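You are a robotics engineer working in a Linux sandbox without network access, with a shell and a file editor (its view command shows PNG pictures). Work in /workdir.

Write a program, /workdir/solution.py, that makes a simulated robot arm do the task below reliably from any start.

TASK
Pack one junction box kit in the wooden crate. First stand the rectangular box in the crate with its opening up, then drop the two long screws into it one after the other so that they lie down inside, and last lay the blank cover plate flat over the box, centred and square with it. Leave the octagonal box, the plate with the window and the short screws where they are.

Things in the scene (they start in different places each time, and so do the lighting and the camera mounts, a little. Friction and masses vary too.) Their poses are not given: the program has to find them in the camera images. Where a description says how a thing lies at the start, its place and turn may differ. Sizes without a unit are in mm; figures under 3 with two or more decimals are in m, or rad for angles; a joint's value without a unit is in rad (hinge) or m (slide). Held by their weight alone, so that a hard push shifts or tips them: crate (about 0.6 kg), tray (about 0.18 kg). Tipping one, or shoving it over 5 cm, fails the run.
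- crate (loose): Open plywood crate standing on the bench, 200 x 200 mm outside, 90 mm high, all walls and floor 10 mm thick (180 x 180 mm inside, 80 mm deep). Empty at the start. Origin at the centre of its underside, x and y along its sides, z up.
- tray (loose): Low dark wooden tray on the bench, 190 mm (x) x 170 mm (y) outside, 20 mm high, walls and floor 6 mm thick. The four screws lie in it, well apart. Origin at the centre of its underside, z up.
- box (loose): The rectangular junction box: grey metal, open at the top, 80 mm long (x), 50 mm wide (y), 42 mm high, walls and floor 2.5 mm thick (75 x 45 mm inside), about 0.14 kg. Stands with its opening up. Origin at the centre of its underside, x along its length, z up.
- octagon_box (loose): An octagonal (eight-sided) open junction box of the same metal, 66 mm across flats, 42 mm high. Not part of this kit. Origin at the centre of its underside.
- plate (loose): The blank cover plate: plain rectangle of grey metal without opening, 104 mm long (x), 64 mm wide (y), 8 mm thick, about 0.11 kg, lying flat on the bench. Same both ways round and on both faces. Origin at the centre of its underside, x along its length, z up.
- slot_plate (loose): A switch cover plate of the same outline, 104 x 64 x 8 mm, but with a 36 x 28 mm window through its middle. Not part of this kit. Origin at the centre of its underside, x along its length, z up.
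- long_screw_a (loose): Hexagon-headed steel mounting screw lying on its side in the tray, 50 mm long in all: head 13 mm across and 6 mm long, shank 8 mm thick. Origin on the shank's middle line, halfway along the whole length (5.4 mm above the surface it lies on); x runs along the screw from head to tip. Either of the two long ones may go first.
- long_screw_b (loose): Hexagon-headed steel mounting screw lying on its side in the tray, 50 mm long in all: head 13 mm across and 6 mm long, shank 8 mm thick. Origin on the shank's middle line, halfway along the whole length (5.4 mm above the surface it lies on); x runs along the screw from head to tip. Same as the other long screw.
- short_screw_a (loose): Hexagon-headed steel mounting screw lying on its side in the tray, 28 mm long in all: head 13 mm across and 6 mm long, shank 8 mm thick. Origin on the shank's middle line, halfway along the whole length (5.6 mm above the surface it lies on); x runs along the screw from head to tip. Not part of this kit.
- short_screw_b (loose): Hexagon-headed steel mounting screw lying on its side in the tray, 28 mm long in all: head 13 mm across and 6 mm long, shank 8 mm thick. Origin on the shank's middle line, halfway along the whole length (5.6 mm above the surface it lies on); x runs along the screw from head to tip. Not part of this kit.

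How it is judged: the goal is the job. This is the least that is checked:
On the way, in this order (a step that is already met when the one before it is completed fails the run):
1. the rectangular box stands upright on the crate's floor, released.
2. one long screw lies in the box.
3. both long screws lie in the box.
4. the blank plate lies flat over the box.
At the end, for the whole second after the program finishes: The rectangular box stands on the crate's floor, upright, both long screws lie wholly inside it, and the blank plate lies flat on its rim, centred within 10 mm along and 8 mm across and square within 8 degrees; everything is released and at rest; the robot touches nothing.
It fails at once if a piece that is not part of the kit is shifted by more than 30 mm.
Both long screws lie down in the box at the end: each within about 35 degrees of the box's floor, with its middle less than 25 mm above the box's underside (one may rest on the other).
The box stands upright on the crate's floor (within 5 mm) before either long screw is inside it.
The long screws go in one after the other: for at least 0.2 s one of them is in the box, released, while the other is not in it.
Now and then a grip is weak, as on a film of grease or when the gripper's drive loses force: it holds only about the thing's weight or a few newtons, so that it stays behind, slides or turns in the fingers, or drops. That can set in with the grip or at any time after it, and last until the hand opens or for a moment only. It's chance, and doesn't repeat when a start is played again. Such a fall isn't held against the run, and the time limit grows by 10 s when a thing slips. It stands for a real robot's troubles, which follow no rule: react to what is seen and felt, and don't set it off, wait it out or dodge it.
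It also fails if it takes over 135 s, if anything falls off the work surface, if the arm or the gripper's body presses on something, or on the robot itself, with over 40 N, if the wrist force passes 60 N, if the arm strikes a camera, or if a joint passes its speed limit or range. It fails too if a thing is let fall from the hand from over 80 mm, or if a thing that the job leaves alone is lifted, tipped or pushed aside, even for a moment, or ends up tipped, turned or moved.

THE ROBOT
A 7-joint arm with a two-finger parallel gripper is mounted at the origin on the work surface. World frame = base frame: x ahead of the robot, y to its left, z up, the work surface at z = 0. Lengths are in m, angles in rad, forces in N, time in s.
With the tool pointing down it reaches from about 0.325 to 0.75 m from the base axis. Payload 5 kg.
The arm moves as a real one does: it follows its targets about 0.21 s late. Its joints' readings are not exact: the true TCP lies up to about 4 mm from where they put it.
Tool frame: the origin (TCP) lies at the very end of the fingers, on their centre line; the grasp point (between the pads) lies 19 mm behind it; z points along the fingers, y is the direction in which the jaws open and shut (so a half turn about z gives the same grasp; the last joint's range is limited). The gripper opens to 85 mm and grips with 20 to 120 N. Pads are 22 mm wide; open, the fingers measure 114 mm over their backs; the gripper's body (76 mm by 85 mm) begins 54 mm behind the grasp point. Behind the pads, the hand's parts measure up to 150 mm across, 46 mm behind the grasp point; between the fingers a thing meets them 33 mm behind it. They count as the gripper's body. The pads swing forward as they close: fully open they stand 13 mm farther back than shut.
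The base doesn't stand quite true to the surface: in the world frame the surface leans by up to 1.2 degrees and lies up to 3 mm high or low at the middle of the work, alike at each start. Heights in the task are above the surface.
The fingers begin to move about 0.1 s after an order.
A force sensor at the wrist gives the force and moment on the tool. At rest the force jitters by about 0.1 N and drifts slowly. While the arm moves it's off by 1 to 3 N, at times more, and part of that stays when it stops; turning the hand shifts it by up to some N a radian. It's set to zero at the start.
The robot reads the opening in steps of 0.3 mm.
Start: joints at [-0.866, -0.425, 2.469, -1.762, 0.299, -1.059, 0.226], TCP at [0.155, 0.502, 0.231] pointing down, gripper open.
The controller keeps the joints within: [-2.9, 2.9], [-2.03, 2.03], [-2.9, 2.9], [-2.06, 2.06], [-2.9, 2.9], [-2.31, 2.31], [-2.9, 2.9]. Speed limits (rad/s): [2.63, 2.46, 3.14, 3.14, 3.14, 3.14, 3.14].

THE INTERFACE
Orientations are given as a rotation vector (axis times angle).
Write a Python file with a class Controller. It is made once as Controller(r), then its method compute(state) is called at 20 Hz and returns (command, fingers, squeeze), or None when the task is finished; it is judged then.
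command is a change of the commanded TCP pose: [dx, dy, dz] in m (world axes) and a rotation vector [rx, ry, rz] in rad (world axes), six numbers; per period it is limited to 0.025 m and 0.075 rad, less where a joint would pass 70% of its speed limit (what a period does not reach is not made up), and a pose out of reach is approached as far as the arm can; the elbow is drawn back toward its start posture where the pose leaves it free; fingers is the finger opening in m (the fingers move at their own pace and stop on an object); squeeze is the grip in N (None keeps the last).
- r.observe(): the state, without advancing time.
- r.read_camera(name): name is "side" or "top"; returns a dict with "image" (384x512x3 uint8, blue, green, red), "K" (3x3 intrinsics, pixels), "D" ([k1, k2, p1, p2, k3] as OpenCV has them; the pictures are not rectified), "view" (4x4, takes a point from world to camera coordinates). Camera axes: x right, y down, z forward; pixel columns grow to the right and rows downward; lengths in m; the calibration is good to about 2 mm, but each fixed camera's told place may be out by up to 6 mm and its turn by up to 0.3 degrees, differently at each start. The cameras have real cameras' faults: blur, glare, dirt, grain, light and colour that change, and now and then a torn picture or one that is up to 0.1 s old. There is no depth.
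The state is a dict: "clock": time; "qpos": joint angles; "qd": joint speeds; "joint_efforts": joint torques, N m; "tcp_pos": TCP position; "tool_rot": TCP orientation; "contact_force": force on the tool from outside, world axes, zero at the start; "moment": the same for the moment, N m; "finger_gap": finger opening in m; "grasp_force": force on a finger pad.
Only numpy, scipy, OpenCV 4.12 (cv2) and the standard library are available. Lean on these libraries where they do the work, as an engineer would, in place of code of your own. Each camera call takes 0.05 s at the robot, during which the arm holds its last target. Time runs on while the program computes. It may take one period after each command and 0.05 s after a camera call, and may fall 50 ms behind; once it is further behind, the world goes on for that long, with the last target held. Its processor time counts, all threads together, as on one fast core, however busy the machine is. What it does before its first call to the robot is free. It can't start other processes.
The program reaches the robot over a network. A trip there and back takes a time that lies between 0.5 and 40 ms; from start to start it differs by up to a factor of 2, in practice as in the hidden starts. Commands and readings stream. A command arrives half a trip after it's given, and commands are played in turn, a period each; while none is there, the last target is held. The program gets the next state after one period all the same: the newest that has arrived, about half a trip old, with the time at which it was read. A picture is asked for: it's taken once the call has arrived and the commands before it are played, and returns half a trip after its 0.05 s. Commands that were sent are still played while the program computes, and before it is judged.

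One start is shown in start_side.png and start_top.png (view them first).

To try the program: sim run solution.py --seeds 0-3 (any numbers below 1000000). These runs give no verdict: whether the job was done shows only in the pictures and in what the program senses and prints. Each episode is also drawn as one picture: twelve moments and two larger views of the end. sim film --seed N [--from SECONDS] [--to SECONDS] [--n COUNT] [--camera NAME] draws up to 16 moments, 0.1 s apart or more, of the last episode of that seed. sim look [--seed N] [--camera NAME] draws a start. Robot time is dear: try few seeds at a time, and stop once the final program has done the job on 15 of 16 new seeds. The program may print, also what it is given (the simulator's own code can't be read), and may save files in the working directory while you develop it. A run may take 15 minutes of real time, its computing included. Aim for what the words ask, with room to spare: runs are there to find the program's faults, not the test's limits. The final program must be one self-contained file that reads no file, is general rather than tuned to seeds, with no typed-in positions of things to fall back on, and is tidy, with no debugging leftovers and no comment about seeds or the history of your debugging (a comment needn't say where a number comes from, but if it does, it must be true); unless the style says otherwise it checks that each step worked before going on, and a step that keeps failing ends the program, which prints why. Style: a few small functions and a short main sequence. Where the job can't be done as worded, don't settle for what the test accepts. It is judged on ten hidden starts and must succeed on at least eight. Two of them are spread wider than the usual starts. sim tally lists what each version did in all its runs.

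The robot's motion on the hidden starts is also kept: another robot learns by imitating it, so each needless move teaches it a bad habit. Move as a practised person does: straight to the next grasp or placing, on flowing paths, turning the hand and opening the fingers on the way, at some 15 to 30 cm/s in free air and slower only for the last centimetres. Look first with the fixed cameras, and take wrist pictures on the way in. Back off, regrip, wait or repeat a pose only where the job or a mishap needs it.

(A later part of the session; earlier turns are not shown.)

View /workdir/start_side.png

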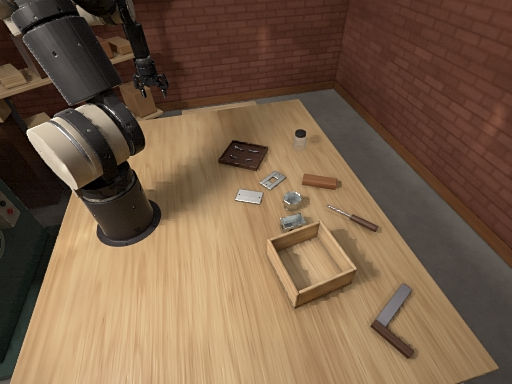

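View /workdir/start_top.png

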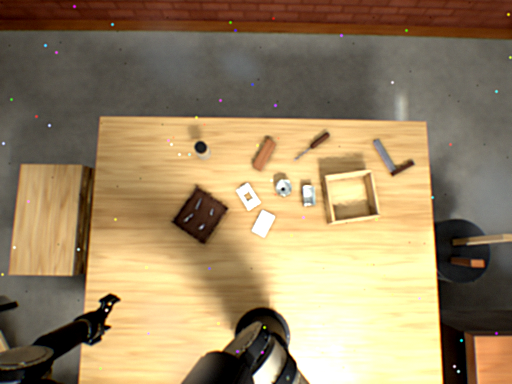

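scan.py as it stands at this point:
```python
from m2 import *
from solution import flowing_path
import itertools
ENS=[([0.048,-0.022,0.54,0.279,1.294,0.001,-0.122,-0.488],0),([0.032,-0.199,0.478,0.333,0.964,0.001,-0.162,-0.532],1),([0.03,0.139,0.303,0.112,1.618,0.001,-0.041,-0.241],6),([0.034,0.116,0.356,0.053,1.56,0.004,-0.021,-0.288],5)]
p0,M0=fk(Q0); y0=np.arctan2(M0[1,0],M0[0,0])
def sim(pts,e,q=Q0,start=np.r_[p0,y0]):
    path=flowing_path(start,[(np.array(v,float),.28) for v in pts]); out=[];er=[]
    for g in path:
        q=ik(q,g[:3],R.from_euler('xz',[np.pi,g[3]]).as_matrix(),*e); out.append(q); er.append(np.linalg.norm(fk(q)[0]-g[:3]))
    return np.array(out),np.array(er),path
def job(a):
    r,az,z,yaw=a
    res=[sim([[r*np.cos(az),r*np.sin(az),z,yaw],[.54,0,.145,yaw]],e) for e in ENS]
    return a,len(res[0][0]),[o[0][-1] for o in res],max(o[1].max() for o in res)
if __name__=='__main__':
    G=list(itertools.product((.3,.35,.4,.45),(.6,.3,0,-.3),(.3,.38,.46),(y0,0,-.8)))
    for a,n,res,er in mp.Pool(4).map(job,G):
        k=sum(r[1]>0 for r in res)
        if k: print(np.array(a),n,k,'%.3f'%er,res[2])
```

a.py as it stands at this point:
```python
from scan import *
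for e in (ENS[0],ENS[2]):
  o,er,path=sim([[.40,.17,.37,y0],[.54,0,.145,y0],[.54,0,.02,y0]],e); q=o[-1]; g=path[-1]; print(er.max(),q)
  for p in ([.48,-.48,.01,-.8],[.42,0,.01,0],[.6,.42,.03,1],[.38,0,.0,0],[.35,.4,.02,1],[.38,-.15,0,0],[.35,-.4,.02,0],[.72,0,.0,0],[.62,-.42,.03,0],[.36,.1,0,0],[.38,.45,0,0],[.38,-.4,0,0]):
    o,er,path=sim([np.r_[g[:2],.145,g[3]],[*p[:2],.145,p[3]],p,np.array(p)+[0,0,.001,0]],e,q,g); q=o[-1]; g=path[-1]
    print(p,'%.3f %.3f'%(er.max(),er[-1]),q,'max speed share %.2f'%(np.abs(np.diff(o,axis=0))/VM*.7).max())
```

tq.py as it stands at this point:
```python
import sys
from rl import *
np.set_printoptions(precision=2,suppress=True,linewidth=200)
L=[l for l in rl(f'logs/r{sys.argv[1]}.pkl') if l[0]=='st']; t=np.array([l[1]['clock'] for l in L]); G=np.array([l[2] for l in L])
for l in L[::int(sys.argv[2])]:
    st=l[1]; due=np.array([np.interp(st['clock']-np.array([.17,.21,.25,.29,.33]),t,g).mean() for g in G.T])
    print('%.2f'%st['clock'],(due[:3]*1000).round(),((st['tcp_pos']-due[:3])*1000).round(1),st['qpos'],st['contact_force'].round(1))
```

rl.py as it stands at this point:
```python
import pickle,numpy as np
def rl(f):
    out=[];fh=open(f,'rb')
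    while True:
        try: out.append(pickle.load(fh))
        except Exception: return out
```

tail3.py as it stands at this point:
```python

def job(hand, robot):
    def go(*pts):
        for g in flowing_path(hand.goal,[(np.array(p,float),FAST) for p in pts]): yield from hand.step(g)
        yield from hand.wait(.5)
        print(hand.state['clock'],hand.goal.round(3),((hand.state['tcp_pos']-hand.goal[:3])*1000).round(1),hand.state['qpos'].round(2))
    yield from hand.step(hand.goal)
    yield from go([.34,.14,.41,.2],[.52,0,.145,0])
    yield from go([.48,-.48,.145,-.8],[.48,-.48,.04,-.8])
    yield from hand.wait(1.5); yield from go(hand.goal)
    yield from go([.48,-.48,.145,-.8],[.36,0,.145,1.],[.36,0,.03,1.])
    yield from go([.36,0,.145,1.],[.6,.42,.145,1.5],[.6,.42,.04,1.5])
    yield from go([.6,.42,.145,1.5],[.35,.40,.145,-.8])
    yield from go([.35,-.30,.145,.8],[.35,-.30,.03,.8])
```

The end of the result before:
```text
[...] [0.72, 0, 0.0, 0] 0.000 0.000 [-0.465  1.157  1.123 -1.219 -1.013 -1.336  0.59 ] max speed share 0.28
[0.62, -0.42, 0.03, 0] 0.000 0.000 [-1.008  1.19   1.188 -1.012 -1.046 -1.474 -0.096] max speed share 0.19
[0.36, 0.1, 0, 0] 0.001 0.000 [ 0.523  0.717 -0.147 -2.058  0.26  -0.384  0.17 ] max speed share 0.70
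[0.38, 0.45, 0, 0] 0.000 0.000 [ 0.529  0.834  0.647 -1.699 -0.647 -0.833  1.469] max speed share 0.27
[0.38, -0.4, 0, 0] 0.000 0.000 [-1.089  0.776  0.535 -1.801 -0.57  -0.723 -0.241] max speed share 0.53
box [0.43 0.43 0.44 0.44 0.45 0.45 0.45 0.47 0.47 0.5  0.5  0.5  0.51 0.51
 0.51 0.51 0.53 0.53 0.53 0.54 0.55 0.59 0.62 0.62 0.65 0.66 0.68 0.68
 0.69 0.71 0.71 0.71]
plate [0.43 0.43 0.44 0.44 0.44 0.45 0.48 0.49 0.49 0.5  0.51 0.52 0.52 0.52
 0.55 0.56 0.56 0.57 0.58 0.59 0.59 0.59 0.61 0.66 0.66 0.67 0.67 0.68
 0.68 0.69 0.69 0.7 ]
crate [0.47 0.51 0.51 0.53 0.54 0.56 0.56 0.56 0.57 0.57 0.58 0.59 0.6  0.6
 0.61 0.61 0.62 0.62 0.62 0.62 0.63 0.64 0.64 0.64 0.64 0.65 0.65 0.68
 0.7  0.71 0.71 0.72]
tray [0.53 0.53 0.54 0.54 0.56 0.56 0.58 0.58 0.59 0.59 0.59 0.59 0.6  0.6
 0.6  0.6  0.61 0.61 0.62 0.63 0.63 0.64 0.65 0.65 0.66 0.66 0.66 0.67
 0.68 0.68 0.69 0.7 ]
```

```bash
cd /workdir; cat > a.py <<'E'
from scan import *
def job2(v):
    bad=0;E=[];ns=[];sp=[]
    for x,y in ((.38,.2),(.42,0),(.38,-.2),(.5,.3),(.55,0),(.7,.1),(.65,-.2),(.45,.15)):
      for yaw in (-.3,y0,2.2):
        if yaw-np.arctan2(y,x)>2.2: continue
        for e in ENS[::2]:
            o,er,path=sim([[*p,y0] for p in v]+[[x,y,.145,yaw],[x,y,.02,yaw]],e); bad+=o[-1,1]<0; E.append(er.max()); ns.append(len(o)); sp.append((np.abs(np.diff(o,axis=0))/VM*.7).max())
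    return v,bad,len(E),np.percentile(E,[50,90,100]),np.mean(ns),np.percentile(sp,[50,90])
if __name__=='__main__':
    V=[[[x,y,z]] for x,y in ((.4,.17),(.42,.1),(.43,.22),(.45,.12),(.38,.25)) for z in (.33,.37,.42)]+[[[.33,.3,z],[.45,.13,z-d]] for z in (.34,.38) for d in (0,.04)]
    for r in mp.Pool(4).map(job2,V): print(*r)
E
time OMP_NUM_THREADS=1 python3 a.py
```

```text
[[0.4, 0.17, 0.33]] 24 44 [0.014 0.172 0.36 ] 73.5 [0.7 0.7]
[[0.4, 0.17, 0.37]] 24 44 [0.012 0.17  0.366] 75.45454545454545 [0.7 0.7]
[[0.4, 0.17, 0.42]] 22 44 [0.011 0.162 0.355] 78.77272727272727 [0.7 0.7]
[[0.42, 0.1, 0.33]] 37 44 [0.016 0.164 0.364] 77.45454545454545 [0.7 0.7]
[[0.42, 0.1, 0.37]] 23 44 [0.009 0.173 0.408] 79.36363636363636 [0.7 0.7]
[[0.42, 0.1, 0.42]] 23 44 [0.004 0.164 0.33 ] 82.27272727272727 [0.7 0.7]
[[0.43, 0.22, 0.33]] 27 44 [0.003 0.163 0.334] 72.9090909090909 [0.7 0.7]
[[0.43, 0.22, 0.37]] 17 44 [0.009 0.174 0.412] 74.9090909090909 [0.7 0.7]
[[0.43, 0.22, 0.42]] 21 44 [0.009 0.173 0.363] 78.18181818181819 [0.7 0.7]
[[0.45, 0.12, 0.33]] 18 44 [0.01  0.168 0.37 ] 77.36363636363636 [0.7 0.7]
[[0.45, 0.12, 0.37]] 17 44 [0.004 0.169 0.364] 79.27272727272727 [0.7 0.7]
[[0.45, 0.12, 0.42]] 19 44 [0.004 0.164 0.334] 82.36363636363636 [0.7 0.7]
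[[0.38, 0.25, 0.33]] 20 44 [0.011 0.162 0.337] 70.27272727272727 [0.7 0.7]
[[0.38, 0.25, 0.37]] 20 44 [0.012 0.17  0.369] 72.4090909090909 [0.7 0.7]
[[0.38, 0.25, 0.42]] 23 44 [0.021 0.175 0.365] 76.13636363636364 [0.7 0.7]
[[0.33, 0.3, 0.34], [0.45, 0.13, 0.34]] 17 44 [0.001 0.182 0.367] 77.9090909090909 [0.7 0.7]
[[0.33, 0.3, 0.34], [0.45, 0.13, 0.30000000000000004]] 16 44 [0.    0.164 0.4  ] 77.22727272727273 [0.669 0.7  ]
[[0.33, 0.3, 0.38], [0.45, 0.13, 0.38]] 18 44 [0.003 0.163 0.402] 80.54545454545455 [0.7 0.7]
[[0.33, 0.3, 0.38], [0.45, 0.13, 0.34]] 16 44 [0.001 0.211 0.333] 79.31818181818181 [0.7 0.7]

real	0m8.081s
user	0m24.689s
sys	0m0.102s
```

```bash
cd /workdir; cat > a.py <<'E'
from scan import *
from scipy.optimize import differential_evolution
T=[(.36,.22,0),(.36,.22,1.8),(.42,0,-1),(.42,0,1.),(.38,-.2,0),(.45,.3,.6),(.55,0,-1.2),(.55,0,1.),(.7,.1,0)]
def cost(v,verbose=False):
    c=0
    for i,(x,y,yaw) in enumerate(T):
        for e in (ENS if verbose else [ENS[i%4]]):
            o,er,path=sim([v[:4],v[4:],[x,y,.145,yaw],[x,y,.02,yaw]],e)
            sp=(np.abs(np.diff(o,axis=0))/VM).max(1)
            c+=(o[-1,1]<0)*3+min(er.max(),.1)*30+len(o)*.05+.1*np.maximum(sp-.7,0).sum()
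            if verbose: print(x,y,yaw,len(o),'%.3f %.2f'%(er.max(),sp.max()),o[-1])
    return c/len(T)
if __name__=='__main__':
    r=differential_evolution(cost,[(.2,.42),(.1,.45),(.25,.45),(-.5,1.6),(.3,.56),(-.05,.3),(.2,.45),(-.8,1.6)],workers=4,updating='deferred',maxiter=45,popsize=8,polish=False,seed=1)
    print(r.x,r.fun); cost(r.x,True); print(r.population[np.argsort(r.population_energies)[:8]])
E
time OMP_NUM_THREADS=1 python3 a.py
```

```text
[0.261 0.34  0.272 0.517 0.306 0.194 0.301 0.909] 3.647834181542319
0.36 0.22 0 61 0.000 0.99 [ 0.593  0.63   0.111 -2.051 -0.145 -0.468  0.812]
0.36 0.22 0 61 0.000 1.00 [ 0.596  0.631  0.107 -2.049 -0.14  -0.468  0.808]
0.36 0.22 0 61 0.003 1.00 [ 0.584  0.627  0.122 -2.057 -0.16  -0.466  0.826]
0.36 0.22 0 61 0.011 1.00 [ 0.593  0.63   0.111 -2.051 -0.145 -0.468  0.812]
0.36 0.22 1.8 61 0.000 0.99 [ 0.593  0.63   0.111 -2.051 -0.145 -0.468 -0.988]
0.36 0.22 1.8 61 0.000 1.00 [ 0.599  0.633  0.103 -2.047 -0.134 -0.469 -0.998]
0.36 0.22 1.8 61 0.002 1.00 [ 0.584  0.627  0.123 -2.057 -0.16  -0.466 -0.973]
0.36 0.22 1.8 61 0.008 1.00 [ 0.596  0.631  0.107 -2.049 -0.14  -0.468 -0.993]
0.42 0 -1 79 0.000 0.99 [ 0.061  0.634  0.091 -2.046 -0.12  -0.466  1.241]
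0.42 0 -1 79 0.000 1.00 [ 0.056  0.632  0.097 -2.05  -0.128 -0.465  1.248]
0.42 0 -1 79 0.001 1.00 [ 0.052  0.631  0.101 -2.052 -0.133 -0.465  1.253]
0.42 0 -1 79 0.005 1.00 [ 0.054  0.631  0.1   -2.051 -0.131 -0.465  1.251]
0.42 0 1.0 64 0.000 0.99 [ 0.056  0.632  0.096 -2.049 -0.127 -0.466 -0.753]
0.42 0 1.0 64 0.000 1.00 [ 0.059  0.633  0.093 -2.047 -0.122 -0.466 -0.757]
0.42 0 1.0 64 0.002 1.00 [ 0.046  0.628  0.109 -2.056 -0.143 -0.464 -0.737]
0.42 0 1.0 64 0.009 1.00 [ 0.057  0.632  0.096 -2.049 -0.126 -0.466 -0.753]
0.38 -0.2 0 75 0.000 0.99 [-0.413  0.651  0.073 -2.006 -0.094 -0.488 -0.271]
0.38 -0.2 0 75 0.000 1.00 [-0.455  0.635  0.128 -2.035 -0.164 -0.481 -0.206]
0.38 -0.2 0 75 0.003 1.00 [-0.356  0.675 -0.002 -1.967  0.002 -0.5   -0.36 ]
0.38 -0.2 0 75 0.011 1.00 [-0.372  0.668  0.02  -1.978 -0.026 -0.496 -0.334]
0.45 0.3 0.6 62 0.000 0.99 [-0.019  0.761  0.985 -1.996 -0.852 -0.868  0.847]
0.45 0.3 0.6 62 0.000 1.00 [-0.059  0.776  1.044 -2.013 -0.887 -0.897  0.881]
0.45 0.3 0.6 62 0.001 1.00 [-0.003  0.755  0.961 -1.989 -0.838 -0.857  0.832]
0.45 0.3 0.6 62 0.004 1.00 [-0.002  0.755  0.961 -1.989 -0.837 -0.857  0.832]
0.55 0 -1.2 83 0.000 0.99 [-0.527  0.754  0.879 -1.929 -0.784 -0.844  1.979]
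0.55 0 -1.2 83 0.000 1.00 [-0.569  0.765  0.939 -1.948 -0.822 -0.868  2.016]
0.55 0 -1.2 83 0.001 1.00 [-0.446  0.74   0.765 -1.89  -0.706 -0.805  1.905]
0.55 0 -1.2 83 0.003 1.00 [-0.452  0.741  0.774 -1.893 -0.711 -0.807  1.91 ]
0.55 0 1.0 70 0.000 0.99 [-0.538  0.757  0.894 -1.934 -0.793 -0.85  -0.211]
0.55 0 1.0 70 0.000 1.00 [-0.581  0.769  0.956 -1.954 -0.833 -0.876 -0.173]
0.55 0 1.0 70 0.001 1.00 [-0.49   0.747  0.826 -1.911 -0.748 -0.825 -0.255]
0.55 0 1.0 70 0.003 1.00 [-0.5    0.749  0.84  -1.916 -0.758 -0.829 -0.246]
0.7 0.1 0 76 0.000 0.99 [-0.362  1.108  1.15  -1.301 -0.997 -1.335  0.769]
0.7 0.1 0 76 0.000 1.00 [-0.366  1.111  1.158 -1.304 -1.003 -1.339  0.772]
0.7 0.1 0 76 0.001 1.00 [-0.358  1.106  1.142 -1.299 -0.991 -1.331  0.766]
0.7 0.1 0 76 0.001 1.00 [-0.362  1.109  1.151 -1.302 -0.998 -1.336  0.77 ]
[[0.261 0.34  0.272 0.517 0.306 0.194 0.301 0.909]
 [0.246 0.35  0.269 0.512 0.318 0.201 0.299 0.95 ]
 [0.262 0.344 0.275 0.449 0.321 0.187 0.301 0.86 ]
 [0.232 0.367 0.268 0.589 0.307 0.218 0.3   1.013]
 [0.252 0.341 0.273 0.486 0.317 0.188 0.304 0.906]
 [0.276 0.314 0.282 0.376 0.309 0.186 0.304 0.803]
 [0.229 0.379 0.273 0.535 0.312 0.211 0.295 1.019]
 [0.258 0.349 0.265 0.601 0.33  0.177 0.299 0.977]]

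real	3m11.723s
user	12m24.855s
sys	0m0.304s
```

```bash
cd /workdir; cat > a.py <<'E'
from scan import *
from scipy.optimize import differential_evolution
T=[(.36,.22,1.8),(.42,0,-1),(.38,-.2,0),(.45,.3,.6),(.55,0,1.),(.40,.12,.3),(.5,.1,1.6),(.38,.2,-.5)]
rng=np.random.default_rng(0); NZ=rng.choice([-1,1],(len(T),8))*np.tile([.015,.015,.015,.15],2); KS=[1.4,.7,.7,1.4,1.3,1,1.3,.8]
def cost(v,verbose=False):
    c=0
    for i,(x,y,yaw) in enumerate(T):
        e=ENS[i%4]; e=([e[0][0]*KS[i]]+e[0][1:],e[1]); u=v+NZ[i]
        o,er,path=sim([u[:4],u[4:],[x,y,.145,yaw],[x,y,.1,yaw]],e)
        sp=(np.abs(np.diff(o,axis=0))/VM).max(1)
        c+=(o[-1,1]<0)*3+min(er.max(),.1)*30+len(o)*.03+.3*np.maximum(sp-.6,0).sum()
        if verbose: print(x,y,yaw,len(o),'%.3f %.2f'%(er.max(),sp.max()),o[-1])
    return c/len(T)+.5*max(0,v[7]-v[3])
if __name__=='__main__':
    r=differential_evolution(cost,[(.15,.42),(.1,.45),(.25,.48),(-.5,1.3),(.28,.56),(-.05,.3),(.2,.48),(-.8,1.3)],workers=4,updating='deferred',maxiter=60,popsize=8,polish=False,seed=2)
    v=r.x; print(r.x,r.fun); cost(r.x,True); print(r.population[np.argsort(r.population_energies)[:8]])
    o,er,path=sim([v[:4],v[4:],[.5,0,.145,0]],ENS[2]); print(np.c_[path,o][::4])
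E
time OMP_NUM_THREADS=1 python3 a.py
```

```text
[0.164 0.427 0.332 0.317 0.319 0.14  0.326 0.274] 2.6122430055348422
0.36 0.22 1.8 89 0.000 0.60 [ 0.483  0.425  0.249 -2.05  -0.162 -0.685 -0.963]
0.42 0 -1 79 0.000 0.87 [-0.058  0.424  0.241 -2.053 -0.156 -0.682  1.284]
0.38 -0.2 0 80 0.000 0.98 [-0.469  0.463  0.145 -1.985 -0.101 -0.7   -0.262]
0.45 0.3 0.6 77 0.000 0.63 [-0.194  0.655  1.272 -2.002 -0.733 -1.054  0.825]
0.55 0 1.0 77 0.000 0.71 [-0.612  0.612  1.018 -1.901 -0.626 -0.987 -0.308]
0.4 0.12 0.3 71 0.002 1.00 [ 0.252  0.425  0.218 -2.051 -0.143 -0.679  0.262]
0.5 0.1 1.6 78 0.000 0.50 [-0.398  0.521  0.96  -2.021 -0.556 -0.883 -0.73 ]
0.38 0.2 -0.5 67 0.015 1.00 [ 0.366  0.423  0.316 -2.053 -0.201 -0.694  1.311]
[[0.164 0.427 0.332 0.317 0.319 0.14  0.326 0.274]
 [0.162 0.424 0.332 0.266 0.32  0.156 0.323 0.243]
 [0.152 0.433 0.339 0.319 0.305 0.165 0.33  0.36 ]
 [0.16  0.425 0.327 0.283 0.31  0.144 0.335 0.347]
 [0.162 0.423 0.349 0.246 0.312 0.16  0.327 0.323]
 [0.158 0.44  0.35  0.315 0.309 0.137 0.331 0.314]
 [0.152 0.439 0.341 0.284 0.32  0.131 0.331 0.244]
 [0.159 0.429 0.312 0.308 0.305 0.168 0.334 0.336]]
[[ 0.154  0.502  0.231  1.271 -0.866 -0.425  2.469 -1.762  0.299 -1.059  0.227]
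 [ 0.155  0.498  0.236  1.224 -0.846 -0.412  2.444 -1.769  0.298 -1.069  0.27 ]
 [ 0.157  0.485  0.255  1.051 -0.766 -0.365  2.348 -1.792  0.289 -1.105  0.431]
 [ 0.159  0.467  0.278  0.832 -0.644 -0.301  2.203 -1.817  0.264 -1.156  0.641]
 [ 0.161  0.45   0.301  0.612 -0.482 -0.248  2.001 -1.83   0.24  -1.216  0.834]
 [ 0.165  0.43   0.322  0.411 -0.349 -0.268  1.766 -1.822  0.275 -1.277  0.931]
 [ 0.182  0.394  0.331  0.318 -0.277 -0.304  1.555 -1.854  0.316 -1.305  0.873]
 [ 0.208  0.345  0.33   0.305 -0.257 -0.331  1.379 -1.913  0.336 -1.309  0.716]
 [ 0.234  0.296  0.329  0.297 -0.284 -0.348  1.249 -1.959  0.341 -1.312  0.557]
 [ 0.261  0.247  0.328  0.29  -0.335 -0.348  1.146 -1.991  0.327 -1.313  0.412]
 [ 0.288  0.198  0.327  0.282 -0.378 -0.318  1.048 -2.006  0.284 -1.309  0.29 ]
 [ 0.316  0.152  0.321  0.268 -0.434 -0.268  0.983 -2.014  0.231 -1.286  0.198]
 [ 0.348  0.118  0.297  0.229 -0.487 -0.178  0.979 -2.04   0.158 -1.206  0.199]
 [ 0.382  0.091  0.262  0.177 -0.478 -0.042  0.945 -2.057  0.038 -1.11   0.271]
 [ 0.417  0.064  0.228  0.125 -0.49   0.091  0.921 -2.055 -0.085 -1.033  0.348]
 [ 0.452  0.037  0.193  0.073 -0.517  0.225  0.91  -2.035 -0.215 -0.977  0.429]
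 [ 0.484  0.012  0.161  0.024 -0.53   0.351  0.883 -1.993 -0.333 -0.947  0.498]
 [ 0.499  0.001  0.146  0.002 -0.533  0.409  0.867 -1.965 -0.385 -0.939  0.525]]

real	2m27.478s
user	9m29.910s
sys	0m0.247s
```

```bash
cd /workdir; cat > b.py <<'E'
from a import *
for v in ([.164,.427,.332,.317,.319,.14,.326,.274],[.18,.42,.33,.35,.32,.15,.33,.25],[.19,.40,.33,.3,.33,.15,.33,.2],[.21,.37,.33,.3,.33,.15,.33,.2],[.2,.4,.33,.4,.34,.16,.33,.2],[.23,.33,.34,.2,.33,.15,.32,.1]):
    print(v,cost(np.array(v)))
E
python3 b.py
python3 - <<'E'
s=open('tail3.py').read()
a=s.index("    yield from go([.34")
s=s[:a]+"""    yield from go([.18,.42,.33,.35],[.32,.15,.33,.25],[.40,.14,.145,0.5],[.40,.14,.03,0.5])
    yield from go([.40,.14,.145,0.5],[.48,-.48,.145,-.8],[.48,-.48,.04,-.8])
    yield from go([.48,-.48,.145,-.8],[.36,0,.145,1.],[.36,0,.03,1.])
    yield from go([.36,0,.145,1.],[.6,.42,.145,1.5],[.6,.42,.04,1.5])
    yield from go([.6,.42,.145,1.5],[.38,.40,.145,0])
    yield from go([.35,-.30,.145,.8],[.35,-.30,.03,.8])
"""
open('tail3.py','w').write(s)
E
cat solution.py tail3.py devtail.py > dev.py; sim run dev.py --seeds 0; mv logs/new_* logs/rt2.pkl;python3 tq.py t2 4
```

```text
[0.164, 0.427, 0.332, 0.317, 0.319, 0.14, 0.326, 0.274] 2.611349715652172
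[0.18, 0.42, 0.33, 0.35, 0.32, 0.15, 0.33, 0.25] 2.6960358569589165
[0.19, 0.4, 0.33, 0.3, 0.33, 0.15, 0.33, 0.2] 2.763159434959637
[0.21, 0.37, 0.33, 0.3, 0.33, 0.15, 0.33, 0.2] 2.9714339757531474
[0.2, 0.4, 0.33, 0.4, 0.34, 0.16, 0.33, 0.2] 3.481628446574414
[0.23, 0.33, 0.34, 0.2, 0.33, 0.15, 0.32, 0.1] 3.781774267199676
seed 0: ran (23.36 s)
  peaks (forces smoothed over 0.04 s; joint_speed as a share of its limit): {'wrist_N': 1.26, 'joint_speed': 0.68}
  printed:
    4.15 [0.4  0.14 0.03 0.5 ] [ 2.4 -1.   4.1] [ 0.36  0.59  0.14 -2.05 -0.17 -0.5   0.12]
    8.2 [ 0.48 -0.48  0.04 -0.8 ] [ 0.1 -0.8 -1.1] [-1.17  0.96  0.85 -1.34 -0.73 -1.17  0.55]
    11.8 [0.36 0.   0.03 1.  ] [ 1.1 -1.  -0.3] [ 0.32  0.66 -0.23 -2.06  0.33 -0.45 -1.17]
    15.35 [0.6  0.42 0.04 1.5 ] [ 1.1  0.3 -1.3] [ 0.25  1.1   0.98 -1.05 -0.86 -1.36 -0.42]
    18.1 [0.38  0.4   0.145 0.   ] [-0.4 -0.6 -3.4] [ 0.17  0.55  1.06 -1.85 -0.54 -1.07  1.44]
    22.05 [ 0.35 -0.3   0.03  0.8 ] [ 1.2 -0.6  0.8] [-0.66  0.66  0.1  -1.91 -0.11 -0.57 -1.29]
seed 0 drawn, picture: /workdir/pics/film_38_0.png
1 run
0.00 [155. 502. 231.] [0. 0. 0.] [-0.87 -0.43  2.47 -1.76  0.3  -1.06  0.23] [0. 0. 0.]
0.20 [155. 502. 231.] [0. 0. 0.] [-0.87 -0.43  2.47 -1.76  0.3  -1.06  0.23] [-0.2 -0.  -0.2]
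0.40 [155. 500. 233.] [ 0.6 -0.1  0.1] [-0.86 -0.42  2.46 -1.76  0.3  -1.06  0.25] [-0.6  0.4  0.1]
0.60 [158. 490. 245.] [ 1.8 -0.8  0. ] [-0.81 -0.39  2.4  -1.78  0.29 -1.09  0.35] [-0.6  0.1 -0.4]
0.80 [164. 472. 267.] [1.4 0.9 0.3] [-0.72 -0.33  2.28 -1.81  0.27 -1.13  0.52] [-0.1  0.2 -0.7]
1.00 [170. 453. 290.] [0.6 1.9 0.8] [-0.58 -0.26  2.1  -1.83  0.25 -1.18  0.71] [ 1.1 -0.1 -0.8]
1.20 [177. 432. 313.] [-0.7  1.8 -0.9] [-0.43 -0.24  1.86 -1.83  0.26 -1.24  0.83] [ 1.8  0.4 -0.5]
1.40 [190. 401. 327.] [ 0.1  1.9 -1.8] [-0.34 -0.28  1.64 -1.85  0.3  -1.29  0.83] [ 1.1  0.9 -0.4]
1.60 [214. 355. 330.] [ 0.1  2.8 -0.2] [-0.31 -0.32  1.46 -1.89  0.33 -1.3   0.71] [1.4 0.1 0.3]
1.80 [240. 305. 330.] [-0.7  4.   0.5] [-0.33 -0.35  1.32 -1.93  0.34 -1.31  0.57] [ 0.7 -0.4 -0.4]
2.00 [265. 255. 330.] [-0.7  4.3  0.6] [-0.39 -0.36  1.22 -1.97  0.35 -1.32  0.42] [ 1.5 -1.3  0.2]
2.20 [291. 206. 330.] [-0.3  3.5  1.1] [-0.46 -0.35  1.14 -1.99  0.33 -1.32  0.3 ] [ 0.1 -1.8  0.4]
2.40 [316. 165. 320.] [-0.   3.8  0.2] [-0.51 -0.3   1.09 -2.01  0.28 -1.28  0.22] [ 1.4 -1.7 -0.1]
2.60 [339. 149. 284.] [ 2.1 -3.8 11. ] [-0.41 -0.18  0.98 -2.05  0.15 -1.18  0.22] [ 1.2 -2.8  0.8]
2.80 [362. 145. 234.] [-3.8  3.2 13.5] [-0.12  0.01  0.72 -2.06  0.   -1.07  0.23] [ 2.2 -0.8 -1.2]
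3.00 [383. 142. 182.] [-6.3  5.2 10.3] [ 0.05  0.18  0.53 -2.06 -0.1  -0.94  0.2 ] [ 0.7 -2.5  0.6]
3.20 [397. 140. 129.] [-5.4  1.4 10.5] [ 0.17  0.32  0.37 -2.06 -0.15 -0.79  0.17] [ 1.2 -1.6  0. ]
3.40 [400. 140.  75.] [-5.2  0.7 10.4] [ 0.29  0.46  0.23 -2.06 -0.16 -0.65  0.14] [ 0.7 -1.4  0.3]
3.60 [400. 140.  39.] [-6.8 -0.8  8. ] [ 0.35  0.56  0.16 -2.06 -0.16 -0.55  0.13] [ 0.6 -0.7 -1.7]
3.80 [400. 140.  30.] [-1.5 -0.9  8.4] [ 0.35  0.58  0.15 -2.06 -0.17 -0.52  0.12] [ 1.4 -1.   0. ]
4.00 [400. 140.  30.] [ 3.9 -0.5  8.9] [ 0.35  0.58  0.14 -2.05 -0.17 -0.51  0.12] [ 0.8 -0.4  0.2]
4.20 [400. 140.  30.] [ 1.5 -1.   2.5] [ 0.36  0.6   0.14 -2.05 -0.17 -0.5   0.12] [ 1.5 -1.   0.2]
4.40 [400. 140.  31.] [ 0.1 -0.6  0.1] [ 0.36  0.6   0.14 -2.05 -0.17 -0.5   0.12] [ 1.1 -0.5 -0.4]
4.60 [400. 140.  44.] [-1.7 -0.7 -0.2] [ 0.36  0.57  0.15 -2.05 -0.15 -0.54  0.11] [ 1.6 -0.4 -1.1]
4.80 [400. 140.  86.] [ 0.6 -0.1 -0.8] [ 0.34  0.48  0.17 -2.02 -0.13 -0.65  0.09] [ 0.8 -1.1 -0.9]
5.00 [402. 127. 129.] [4.4 1.4 1.1] [ 0.3   0.38  0.17 -1.99 -0.1  -0.76  0.06] [ 2.  -0.6  0.8]
5.20 [407.  87. 144.] [3.9 3.2 2.8] [ 0.23  0.35  0.15 -1.98 -0.07 -0.8   0.03] [ 1.5 -1.8 -0.6]
5.40 [414.  32. 145.] [2.4 4.  2.9] [ 0.14  0.36  0.1  -1.96 -0.05 -0.81 -0.01] [ 0.5 -0.1 -1.5]
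5.60 [421. -24. 145.] [2.  4.1 2.6] [ 0.03  0.39  0.07 -1.93 -0.04 -0.83 -0.05] [ 1.3 -1.   0.6]
5.80 [428. -79. 145.] [1.8 4.3 1.9] [-0.08  0.42  0.05 -1.88 -0.03 -0.84 -0.07] [ 2.3 -2.   0.5]
6.00 [ 435. -135.  145.] [1.3 4.2 1.3] [-0.22  0.45  0.07 -1.82 -0.04 -0.87 -0.06] [ 2.8 -1.   0.9]
6.20 [ 443. -190.  145.] [1.4 4.1 1.2] [-0.38  0.48  0.14 -1.76 -0.08 -0.9  -0.02] [ 1.3 -2.1  0.5]
6.40 [ 450. -246.  145.] [1.4 3.4 1.7] [-0.55  0.51  0.24 -1.7  -0.14 -0.95  0.04] [ 1.2 -2.2 -0.8]
6.60 [ 457. -301.  145.] [1.2 2.8 1.9] [-0.7   0.56  0.34 -1.61 -0.21 -1.    0.12] [ 0.9 -3.2 -0.4]
6.80 [ 464. -357.  145.] [1.2 2.6 1.8] [-0.84  0.62  0.44 -1.51 -0.29 -1.08  0.2 ] [ 1.  -3.3 -0.5]
7.00 [ 471. -412.  145.] [1.2 2.2 1.8] [-0.94  0.7   0.54 -1.37 -0.37 -1.17  0.29] [ 1.4 -3.   0.7]
7.20 [ 477. -459.  136.] [ 0.6  2.9 -0.8] [-1.02  0.79  0.64 -1.26 -0.46 -1.24  0.36] [ 0.8 -3.8  1.1]
7.40 [ 480. -478.  100.] [-1.   1.6 -0.9] [-1.07  0.87  0.7  -1.24 -0.55 -1.22  0.42] [ 1.  -3.4  1.4]
7.60 [ 480. -480.   57.] [-1.4 -0.1  2. ] [-1.1   0.92  0.73 -1.28 -0.62 -1.17  0.47] [ 1.2 -3.1 -1.1]
7.80 [ 480. -480.   41.] [-0.7  0.2  0.2] [-1.12  0.95  0.77 -1.3  -0.67 -1.16  0.51] [ 1.4 -2.8 -0.4]
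8.00 [ 480. -480.   40.] [ 0.9 -1.6  0.9] [-1.15  0.95  0.81 -1.32 -0.7  -1.16  0.53] [ 1.1 -3.3  0.2]
8.20 [ 480. -480.   40.] [ 0.1 -0.8 -1.1] [-1.17  0.96  0.85 -1.34 -0.73 -1.17  0.55] [ 1.  -3.2  0.1]
8.40 [ 480. -480.   40.] [-0.5  0.4 -3. ] [-1.19  0.96  0.88 -1.35 -0.76 -1.18  0.57] [ 1.1 -3.5  0.1]
8.60 [ 480. -480.   48.] [-1.   1.7 -3.4] [-1.21  0.96  0.92 -1.36 -0.77 -1.2   0.58] [ 1.4 -3.6 -1.4]
8.80 [ 480. -480.   83.] [-0.7  1.1 -3.5] [-1.24  0.91  0.97 -1.36 -0.76 -1.26  0.58] [ 1.8 -3.2 -0.9]
9.00 [ 477. -469.  127.] [ 1.4  0.6 -4.3] [-1.27  0.84  1.04 -1.39 -0.73 -1.31  0.55] [ 1.2 -5.   1.5]
9.20 [ 468. -431.  144.] [ 1.9 -0.6 -2.9] [-1.32  0.76  1.1  -1.53 -0.69 -1.28  0.49] [ 1.8 -4.4 -0.4]
9.40 [ 455. -378.  145.] [ 2.5 -3.5  0.8] [-1.37  0.66  1.18 -1.73 -0.66 -1.2   0.41] [ 0.2 -3.1  1.6]
9.60 [ 441. -324.  145.] [ 2.7 -3.8  1. ] [-1.4   0.58  1.26 -1.91 -0.61 -1.12  0.32] [ 3.5 -3.4  2. ]
9.80 [ 427. -269.  145.] [-0.6 -6.4 -2.7] [-1.34  0.47  1.2  -2.03 -0.51 -1.    0.14] [ 1.7 -1.7  0.1]
10.00 [ 414. -215.  145.] [-1.7 -8.6  0.1] [-1.03  0.35  0.87 -2.05 -0.35 -0.89 -0.14] [ 1.5  0.  -0.7]
10.20 [ 400. -161.  145.] [ 2.1 -3.4  1.3] [-0.69  0.31  0.54 -2.06 -0.22 -0.83 -0.4 ] [ 1.   0.2 -0.8]
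10.40 [ 387. -106.  145.] [ 1.8 -2.6 -0.4] [-0.36  0.3   0.28 -2.06 -0.12 -0.79 -0.6 ] [ 0.4 -0.1  0.4]
10.60 [373. -53. 144.] [ 2.9 -2.3 -0. ] [-0.06  0.31  0.07 -2.06 -0.03 -0.77 -0.76] [ 1.4 -1.   0.4]
10.80 [363. -13. 130.] [ 5.2 -0.   1.3] [ 0.18  0.36 -0.09 -2.06  0.06 -0.71 -0.89] [-0.7 -1.   1.3]
11.00 [360.  -1.  87.] [3.1 3.5 2.4] [ 0.3   0.49 -0.19 -2.06  0.18 -0.6  -1.02] [ 0.8 -0.  -0.3]
11.20 [360.   0.  44.] [-4.   0.9 -0. ] [ 0.32  0.62 -0.23 -2.06  0.28 -0.5  -1.12] [-0.6  0.8 -1.4]
11.40 [360.   0.  31.] [-3.2 -0.7 -0.4] [ 0.32  0.66 -0.23 -2.06  0.32 -0.46 -1.15] [ 0.2 -0.4 -0.5]
11.60 [360.   0.  30.] [ 2.5 -0.3  1.9] [ 0.32  0.66 -0.23 -2.06  0.33 -0.45 -1.16] [0.4 0.  0.1]
11.80 [360.   0.  30.] [ 1.1 -1.  -0.3] [ 0.32  0.66 -0.23 -2.06  0.33 -0.45 -1.17] [ 0.6 -0.   0.1]
12.00 [360.   0.  30.] [-0.2 -1.6 -2.1] [ 0.32  0.67 -0.24 -2.06  0.33 -0.45 -1.17] [ 0.8 -0.2 -0.1]
12.20 [360.   0.  38.] [-2.2 -1.7 -2. ] [ 0.33  0.65 -0.25 -2.05  0.32 -0.48 -1.16] [ 0.6 -0.6 -0.3]
12.40 [360.   0.  74.] [-0.9 -1.3 -2.6] [ 0.37  0.58 -0.29 -2.03  0.29 -0.58 -1.12] [-0.7  0.4 -1.6]
12.60 [364.   6. 121.] [ 3.8  1.3 -2.2] [ 0.43  0.49 -0.34 -1.98  0.25 -0.7  -1.07] [0.5 0.4 1.2]
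12.80 [380.  36. 143.] [4.4 0.4 0.5] [ 0.49  0.47 -0.34 -1.91  0.21 -0.79 -1.  ] [-0.6 -0.3  0.7]
13.00 [407.  82. 145.] [ 0.6 -2.  -0.1] [ 0.52  0.5  -0.27 -1.83  0.17 -0.84 -0.92] [ 0.4 -1.3  0.2]
13.20 [435. 131. 145.] [-1.2 -1.7 -0.7] [ 0.51  0.52 -0.13 -1.75  0.08 -0.88 -0.82] [-0.3  0.   0.5]
13.40 [463. 180. 145.] [-0.7 -2.   1.1] [ 0.46  0.54  0.03 -1.68 -0.02 -0.93 -0.72] [ 0.5 -0.  -0.2]
13.60 [490. 228. 145.] [-0.5 -2.2  1.6] [ 0.4   0.58  0.2  -1.58 -0.13 -0.99 -0.63] [-0.4  0.4 -1.2]
13.80 [518. 277. 145.] [-0.4 -2.2  1.5] [ 0.36  0.64  0.36 -1.47 -0.25 -1.08 -0.56] [-1.1 -1.6  1. ]
14.00 [546. 326. 145.] [ 0.1 -2.   2. ] [ 0.32  0.72  0.53 -1.32 -0.37 -1.19 -0.51] [-0.9  0.7  1.3]
14.20 [573. 373. 144.] [ 0.9 -1.4  2.2] [ 0.32  0.83  0.69 -1.14 -0.51 -1.33 -0.5 ] [-0.4  0.7  0.5]
14.40 [594. 409. 129.] [-1.7 -1.  -3.2] [ 0.32  0.95  0.82 -0.99 -0.64 -1.42 -0.5 ] [ 0.4 -0.4  0.6]
14.60 [600. 420.  87.] [-3.1 -0.3 -3. ] [ 0.32  1.03  0.87 -0.98 -0.73 -1.4  -0.48] [-0.5  0.9  0. ]
14.80 [600. 420.  50.] [-0.3 -1.1  0.9] [ 0.3   1.08  0.9  -1.01 -0.78 -1.36 -0.46] [-0.6  0.  -0.1]
15.00 [600. 420.  40.] [ 1.  -0.7  0.2] [ 0.28  1.09  0.93 -1.03 -0.82 -1.35 -0.44] [-0.8  0.  -0.3]
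15.20 [600. 420.  40.] [2.1 0.6 0.4] [ 0.26  1.1   0.96 -1.04 -0.84 -1.35 -0.43] [-0.8 -0.1  0.2]
15.40 [600. 420.  40.] [ 0.7  0.2 -2. ] [ 0.25  1.1   0.98 -1.06 -0.86 -1.36 -0.42] [-0.6 -0.   0.1]
15.60 [600. 420.  41.] [-0.2 -0.3 -2.9] [ 0.24  1.11  1.01 -1.07 -0.88 -1.37 -0.41] [-0.3 -0.3  0. ]
15.80 [600. 420.  54.] [-1.8 -1.  -3.8] [ 0.23  1.09  1.03 -1.07 -0.88 -1.4  -0.4 ] [-0.6  0.6 -1.2]
16.00 [599. 420.  95.] [ 0.2 -0.1 -2.9] [ 0.22  1.04  1.08 -1.05 -0.87 -1.47 -0.4 ] [-0.4  0.1  0.9]
16.20 [590. 419. 134.] [ 0.2  1.9 -3.8] [ 0.21  0.98  1.1  -1.07 -0.84 -1.5  -0.31] [ 0.1 -0.5 -0.3]
16.40 [563. 417. 145.] [ 1.6  2.  -1.4] [ 0.19  0.91  1.08 -1.19 -0.77 -1.45 -0.1 ] [-1.  -0.8  0.7]
16.60 [531. 414. 145.] [3.4 1.1 1.4] [ 0.18  0.83  1.05 -1.33 -0.71 -1.37  0.16] [ 0.  -0.5  0.1]
16.80 [499. 411. 145.] [3.7 0.5 1.6] [ 0.18  0.76  1.02 -1.45 -0.66 -1.29  0.43] [1.4 0.2 0.3]
17.00 [467. 408. 145.] [ 4.  -0.2  0.9] [ 0.18  0.7   1.   -1.56 -0.61 -1.22  0.69] [ 1.1 -0.9 -0.1]
17.20 [435. 405. 145.] [ 3.7 -0.   0.5] [ 0.2   0.63  0.99 -1.66 -0.57 -1.16  0.95] [ 2.  -1.8 -0.4]
17.40 [404. 402. 145.] [ 4.3 -0.2  0.7] [ 0.21  0.58  0.99 -1.76 -0.54 -1.1   1.19] [ 0.7 -1.2 -0.5]
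17.60 [384. 400. 145.] [ 5.  -0.2  1.7] [ 0.21  0.54  1.   -1.81 -0.52 -1.07  1.35] [ 1.3 -1.2 -0.9]
17.80 [380. 400. 145.] [1.7 0.2 0.2] [ 0.2   0.54  1.02 -1.84 -0.52 -1.06  1.41] [ 1.7 -1.5  0.5]
18.00 [380. 400. 145.] [ 0.1 -0.3 -3. ] [ 0.18  0.55  1.04 -1.85 -0.53 -1.06  1.43] [ 1.6 -1.4  0.1]
18.20 [380. 400. 145.] [-0.5 -0.4 -2.9] [ 0.17  0.55  1.07 -1.85 -0.54 -1.07  1.45] [ 1.7 -1.9 -0.2]
18.40 [380. 398. 145.] [-1.5 -1.1 -3. ] [ 0.15  0.55  1.09 -1.87 -0.55 -1.07  1.45] [ 1.7 -1.2  0.2]
18.60 [379. 378. 145.] [-3.  -1.1 -4.3] [ 0.1   0.51  1.1  -1.92 -0.52 -1.04  1.4 ] [ 0.4  0.1 -0.3]
18.80 [377. 330. 145.] [ 0.3  0.2 -1.9] [ 0.04  0.43  1.07 -2.01 -0.45 -0.96  1.25] [1.3 0.5 0.8]
19.00 [375. 274. 145.] [ 4.7 -3.4  0.9] [ 0.11  0.34  0.82 -2.05 -0.33 -0.88  0.98] [ 1.4 -3.  -0.2]
19.20 [372. 218. 145.] [0.9 1.1 1.2] [ 0.24  0.31  0.53 -2.06 -0.21 -0.83  0.69] [ 0.6 -1.3  1.2]
19.40 [370. 162. 145.] [-0.4  2.2  0.1] [ 0.32  0.3   0.28 -2.06 -0.12 -0.79  0.41] [ 1.4 -1.6 -1.7]
19.60 [367. 106. 145.] [-0.4  2.3  0.3] [ 0.35  0.31  0.1  -2.06 -0.04 -0.78  0.14] [ 2.1 -0.5 -1. ]
19.80 [365.  50. 145.] [-1.   3.  -0.1] [ 0.31  0.32 -0.02 -2.06  0.01 -0.77 -0.12] [ 0.6 -0.3 -0.3]
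20.00 [363.  -6. 145.] [-0.8  3.2 -0.2] [ 0.21  0.32 -0.08 -2.06  0.04 -0.76 -0.36] [ 1.8 -0.5 -0.7]
20.20 [360. -62. 145.] [0.5 2.9 0.4] [ 0.06  0.33 -0.09 -2.05  0.04 -0.76 -0.58] [ 1.  -1.1  0.6]
20.40 [ 358. -118.  145.] [0.3 2.1 0.7] [-0.1   0.35 -0.09 -2.01  0.04 -0.78 -0.8 ] [ 1.  -0.4  0.5]
20.60 [ 355. -173.  145.] [0.2 2.5 0.5] [-0.25  0.38 -0.08 -1.96  0.04 -0.8  -1.  ] [ 2.2 -0.7 -0.3]
20.80 [ 353. -229.  145.] [-0.1  2.6  0.1] [-0.4   0.42 -0.05 -1.89  0.03 -0.82 -1.18] [ 0.5 -1.2  0.4]
21.00 [ 351. -278.  137.] [-1.4  2.9 -0.9] [-0.55  0.47  0.01 -1.85 -0.01 -0.83 -1.3 ] [-0.1 -1.3  0.7]
21.20 [ 350. -298.  102.] [-1.1 -1.2  2.1] [-0.64  0.53  0.07 -1.86 -0.05 -0.75 -1.32] [ 1.2 -1.4  1.5]
21.40 [ 350. -300.   55.] [-2.2 -1.3  3.2] [-0.66  0.61  0.09 -1.89 -0.09 -0.65 -1.31] [ 1.   0.7 -0.9]
21.60 [ 350. -300.   32.] [-3.1  0.8  0.3] [-0.66  0.66  0.09 -1.9  -0.1  -0.59 -1.3 ] [ 0.9 -0.  -0.6]
21.80 [ 350. -300.   30.] [ 0.7 -1.   2. ] [-0.66  0.66  0.1  -1.91 -0.11 -0.58 -1.3 ] [ 1.  -0.1  0.1]
22.00 [ 350. -300.   30.] [ 1.5 -0.9  1.4] [-0.66  0.66  0.1  -1.91 -0.11 -0.57 -1.29] [ 0.6 -0.1  0.4]
```

```bash
cd /workdir; cat > tc.py <<'E'
import sys
from rl import *
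np.set_printoptions(precision=1,suppress=True,linewidth=200)
L=[l for l in rl(f'logs/r{sys.argv[1]}.pkl') if l[0]=='st' and l[3]]; t=np.array([l[1]['clock'] for l in L]); G=np.array([l[2] for l in L])
C=np.cumsum([l[3][0][:3] for l in L],0)+G[0,:3]
for i,l in enumerate(L):
    st=l[1]
    if not any(a<st['clock']<b for a,b in eval(sys.argv[2])) or i%2: continue
    f=lambda G:np.array([np.interp(st['clock']-np.array([.17,.21,.25,.29,.33]),t,g).mean() for g in G.T])
    print('%.2f'%st['clock'],(f(G)[:3]*1000).round(),'err',((st['tcp_pos']-f(G)[:3])*1000),'raw',(st['tcp_pos']-f(C))*1000,'qd',(st['qd']*1000).round(),st['joint_efforts'][:4])
E
python3 tc.py t2 "[(7.2,8.8),(14.4,16),(17.2,18.7)]"
```

```text
7.30 [ 479. -473.  122.] err [-0.6  3.  -2.1] raw [-3.6  4.3 10.9] qd [-228.  387.  303.   58. -421.   63.  303.] [  18.6 -130.6   -0.2   11.1]
7.40 [ 480. -478.  100.] err [-1.   1.6 -0.9] raw [-4.   2.9 12. ] qd [-170.  340.  220. -123. -400.  263.  276.] [  10.3 -129.9    4.    10.1]
7.50 [ 480. -480.   76.] err [-1.2  0.2  1.2] raw [-4.2  1.5 14.1] qd [-137.  294.  181. -193. -364.  264.  243.] [   1.6 -139.3    9.6   18.2]
7.60 [ 480. -480.   57.] err [-1.4 -0.1  2. ] raw [-4.5  1.3 14.9] qd [-126.  225.  182. -167. -309.  181.  204.] [  -4.6 -162.5   13.1   20.2]
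7.70 [ 480. -480.   45.] err [-1.3  0.2  1.1] raw [-4.4  1.7 14.1] qd [-127.  129.  200. -141. -256.   88.  168.] [  -7.3 -172.    14.8   19.4]
7.80 [ 480. -480.   41.] err [-0.7  0.2  0.2] raw [-4.   1.7 13.2] qd [-129.   42.  208. -115. -204.   17.  138.] [  -6.7 -151.2   13.2   18.5]
7.90 [ 480. -480.   40.] err [ 0.2 -0.7  0.4] raw [-3.2  0.8 13.4] qd [-127.    4.  202. -100. -177.   -0.  121.] [  -4.8 -115.2   12.4   17.1]
8.00 [ 480. -480.   40.] err [ 0.9 -1.6  0.9] raw [-2.6 -0.2 13.8] qd [-121.   10.  194.  -92. -157.  -43.  109.] [ -3.9 -93.3  12.7  16.1]
8.10 [ 480. -480.   40.] err [ 0.5 -1.5  0.3] raw [-3.  -0.1 13.3] qd [-112.   31.  183.  -83. -143.  -47.  100.] [ -3.7 -94.2  13.2  16.1]
8.20 [ 480. -480.   40.] err [ 0.1 -0.8 -1.1] raw [-3.3  0.5 11.9] qd [-106.   40.  175.  -76. -133.  -51.   92.] [  -4.1 -105.6   13.8   16. ]
8.30 [ 480. -480.   40.] err [-0.3 -0.1 -2.4] raw [-3.6  1.1 10.6] qd [ -99.   32.  166.  -72. -123.  -50.   86.] [  -4.3 -114.3   14.5   15.9]
8.40 [ 480. -480.   40.] err [-0.5  0.4 -3. ] raw [-3.8  1.5 10.1] qd [ -95.   14.  162.  -61. -105.  -62.   75.] [  -5.4 -123.2   16.    16.1]
8.50 [ 480. -480.   42.] err [-0.7  0.9 -3. ] raw [-4.1  2.   9.9] qd [ -97.  -21.  177.  -43.  -63. -116.   54.] [  -8.4 -154.4   19.4   17. ]
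8.60 [ 480. -480.   48.] err [-1.   1.7 -3.4] raw [-4.4  2.9  9.3] qd [-108. -107.  217.  -11.    1. -214.   19.] [ -11.2 -192.9   23.    19.1]
8.70 [ 480. -480.   62.] err [-1.3  1.7 -3.6] raw [-4.7  2.9  8.9] qd [-126. -230.  271.   25.   85. -327.   -1.] [ -10.7 -192.5   23.4   28. ]
14.50 [598. 417. 110.] err [-3.7 -0.8 -5. ] raw [-7.3  0.4  8. ] qd [ -32.  399.  269.   23. -419.   89.   93.] [ -28.8 -186.4   -6.4   10.5]
14.60 [600. 420.  87.] err [-3.1 -0.3 -3. ] raw [-6.6  0.9 10.1] qd [ -86.  298.  158. -139. -336.  245.  132.] [ -20.8 -165.7    5.    12.2]
14.70 [600. 420.  65.] err [-1.4 -0.6  0. ] raw [-5.1  0.6 13. ] qd [-105.  227.  133. -167. -277.  215.  130.] [ -10.3 -159.9   14.    17.8]
14.80 [600. 420.  50.] err [-0.3 -1.1  0.9] raw [-4.4  0.1 13.9] qd [-108.  152.  149. -138. -218.  127.  110.] [  -4.7 -170.    16.1   19.1]
14.90 [600. 420.  42.] err [ 0.2 -1.1  0.4] raw [-4.   0.  13.4] qd [ -98.   72.  156. -105. -169.   49.   90.] [  -1.5 -164.7   15.1   17.8]
15.00 [600. 420.  40.] err [ 1.  -0.7  0.2] raw [-3.3  0.4 13.2] qd [ -84.   17.  151.  -86. -139.    4.   77.] [  -2.1 -137.7   14.4   16.4]
15.10 [600. 420.  40.] err [1.9 0.1 0.5] raw [-2.4  1.1 13.5] qd [ -74.    6.  142.  -75. -122.   -1.   68.] [  -3.8 -111.9   14.2   15.5]
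15.20 [600. 420.  40.] err [2.1 0.6 0.4] raw [-2.1  1.6 13.4] qd [ -69.   19.  134.  -69. -108.  -39.   62.] [  -5.1 -104.1   14.3   15.1]
15.30 [600. 420.  40.] err [ 1.5  0.4 -0.6] raw [-2.7  1.4 12.4] qd [-66.  32. 125. -62. -98. -36.  56.] [  -5.3 -110.9   14.9   15.1]
15.40 [600. 420.  40.] err [ 0.7  0.2 -2. ] raw [-3.3  1.1 11.1] qd [-61.  29. 116. -56. -92. -35.  53.] [  -5.  -119.9   15.5   15. ]
15.50 [600. 420.  40.] err [ 0.2 -0.1 -2.8] raw [-3.6  0.9 10.3] qd [-58.  19. 111. -49. -81. -39.  46.] [  -4.9 -125.8   16.2   15. ]
15.60 [600. 420.  41.] err [-0.2 -0.3 -2.9] raw [-3.9  0.8 10.1] qd [-54.  -4. 114. -37. -63. -66.  36.] [  -5.5 -142.1   18.2   15.6]
15.70 [600. 420.  44.] err [-1.  -0.6 -3.3] raw [-4.7  0.5  9.5] qd [ -53.  -54.  137.   -8.  -21. -143.   17.] [  -6.2 -181.1   21.5   17.3]
15.80 [600. 420.  54.] err [-1.8 -1.  -3.8] raw [-5.5  0.   8.8] qd [ -53. -153.  179.   34.   -1. -258.   -0.] [  -5.1 -202.4   23.8   28.7]
15.90 [600. 420.  72.] err [-0.9 -0.9 -3.3] raw [-4.6  0.1  9.1] qd [ -49. -252.  216.  117.   65. -349.   -4.] [  -3.5 -176.2   20.7   24.1]
17.30 [419. 404. 145.] err [3.8 0.  0.5] raw [-0.2  1.4 13.2] qd [  63. -287.  -15. -462.  173.  287. 1233.] [  5.9 -75.4   9.4  20.4]
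17.40 [404. 402. 145.] err [ 4.3 -0.2  0.7] raw [ 0.3  1.2 13.5] qd [  47. -251.    7. -395.  136.  232. 1069.] [ -0.6 -53.   16.1  23.1]
17.50 [392. 401. 145.] err [ 5.1 -0.6  1.2] raw [ 1.1  0.8 14. ] qd [  13. -182.   56. -289.   81.  156.  790.] [ -7.  -30.2  17.7  24.7]
17.60 [384. 400. 145.] err [ 5.  -0.2  1.7] raw [ 1.   1.2 14.5] qd [ -19.  -93.   98. -180.   24.   78.  491.] [-22.6 -24.8  16.   23.7]
17.70 [381. 400. 145.] err [3.5 0.3 1.4] raw [-0.4  1.7 14.3] qd [ -65.  -19.  124. -107.   -1.   23.  276.] [-21.8 -40.7  13.7  21.3]
17.80 [380. 400. 145.] err [1.7 0.2 0.2] raw [-2.1  1.6 13.2] qd [-92.  25. 128. -72. -42.   4. 165.] [-12.1 -47.3  12.2  19.7]
17.90 [380. 400. 145.] err [ 0.8 -0.2 -1.6] raw [-2.6  1.1 11.6] qd [-92.  42. 120. -53. -42.  -0. 111.] [ -4.1 -67.5  12.6  19.2]
18.00 [380. 400. 145.] err [ 0.1 -0.3 -3. ] raw [-3.1  1.1 10.3] qd [-79.  29. 117. -41. -45. -19.  82.] [ -2.5 -80.5  13.2  18.9]
18.10 [380. 400. 145.] err [-0.4 -0.6 -3.4] raw [-3.4  0.8  9.8] qd [-68.  10. 111. -37. -43. -26.  66.] [ -4.2 -79.   13.1  18.6]
18.20 [380. 400. 145.] err [-0.5 -0.4 -2.9] raw [-3.6  0.9 10. ] qd [-64.   1. 105. -29. -40. -26.  54.] [ -6.5 -71.5  13.   18.2]
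18.30 [380. 400. 145.] err [-0.7 -0.3 -2.5] raw [-3.7  1.  10.2] qd [-72.  -0.  98. -49. -27.  -9.  24.] [-15.  -83.4  12.9  15.7]
18.40 [380. 398. 145.] err [-1.5 -1.1 -3. ] raw [-4.7  0.2  9.4] qd [-123.  -40.   96. -135.   -1.   33.  -64.] [ -35.  -125.5   12.3   11.3]
18.50 [380. 392. 145.] err [-2.4 -1.2 -4. ] raw [-5.6  0.1  8.3] qd [-236. -155.   83. -289.  118.  173. -232.] [ -53.6 -172.2   10.1    8.5]
18.60 [379. 378. 145.] err [-3.  -1.1 -4.3] raw [-6.3  0.2  7.7] qd [-359. -308.   48. -437.  211.  281. -447.] [ -44.  -170.2    5.7   11.1]
```

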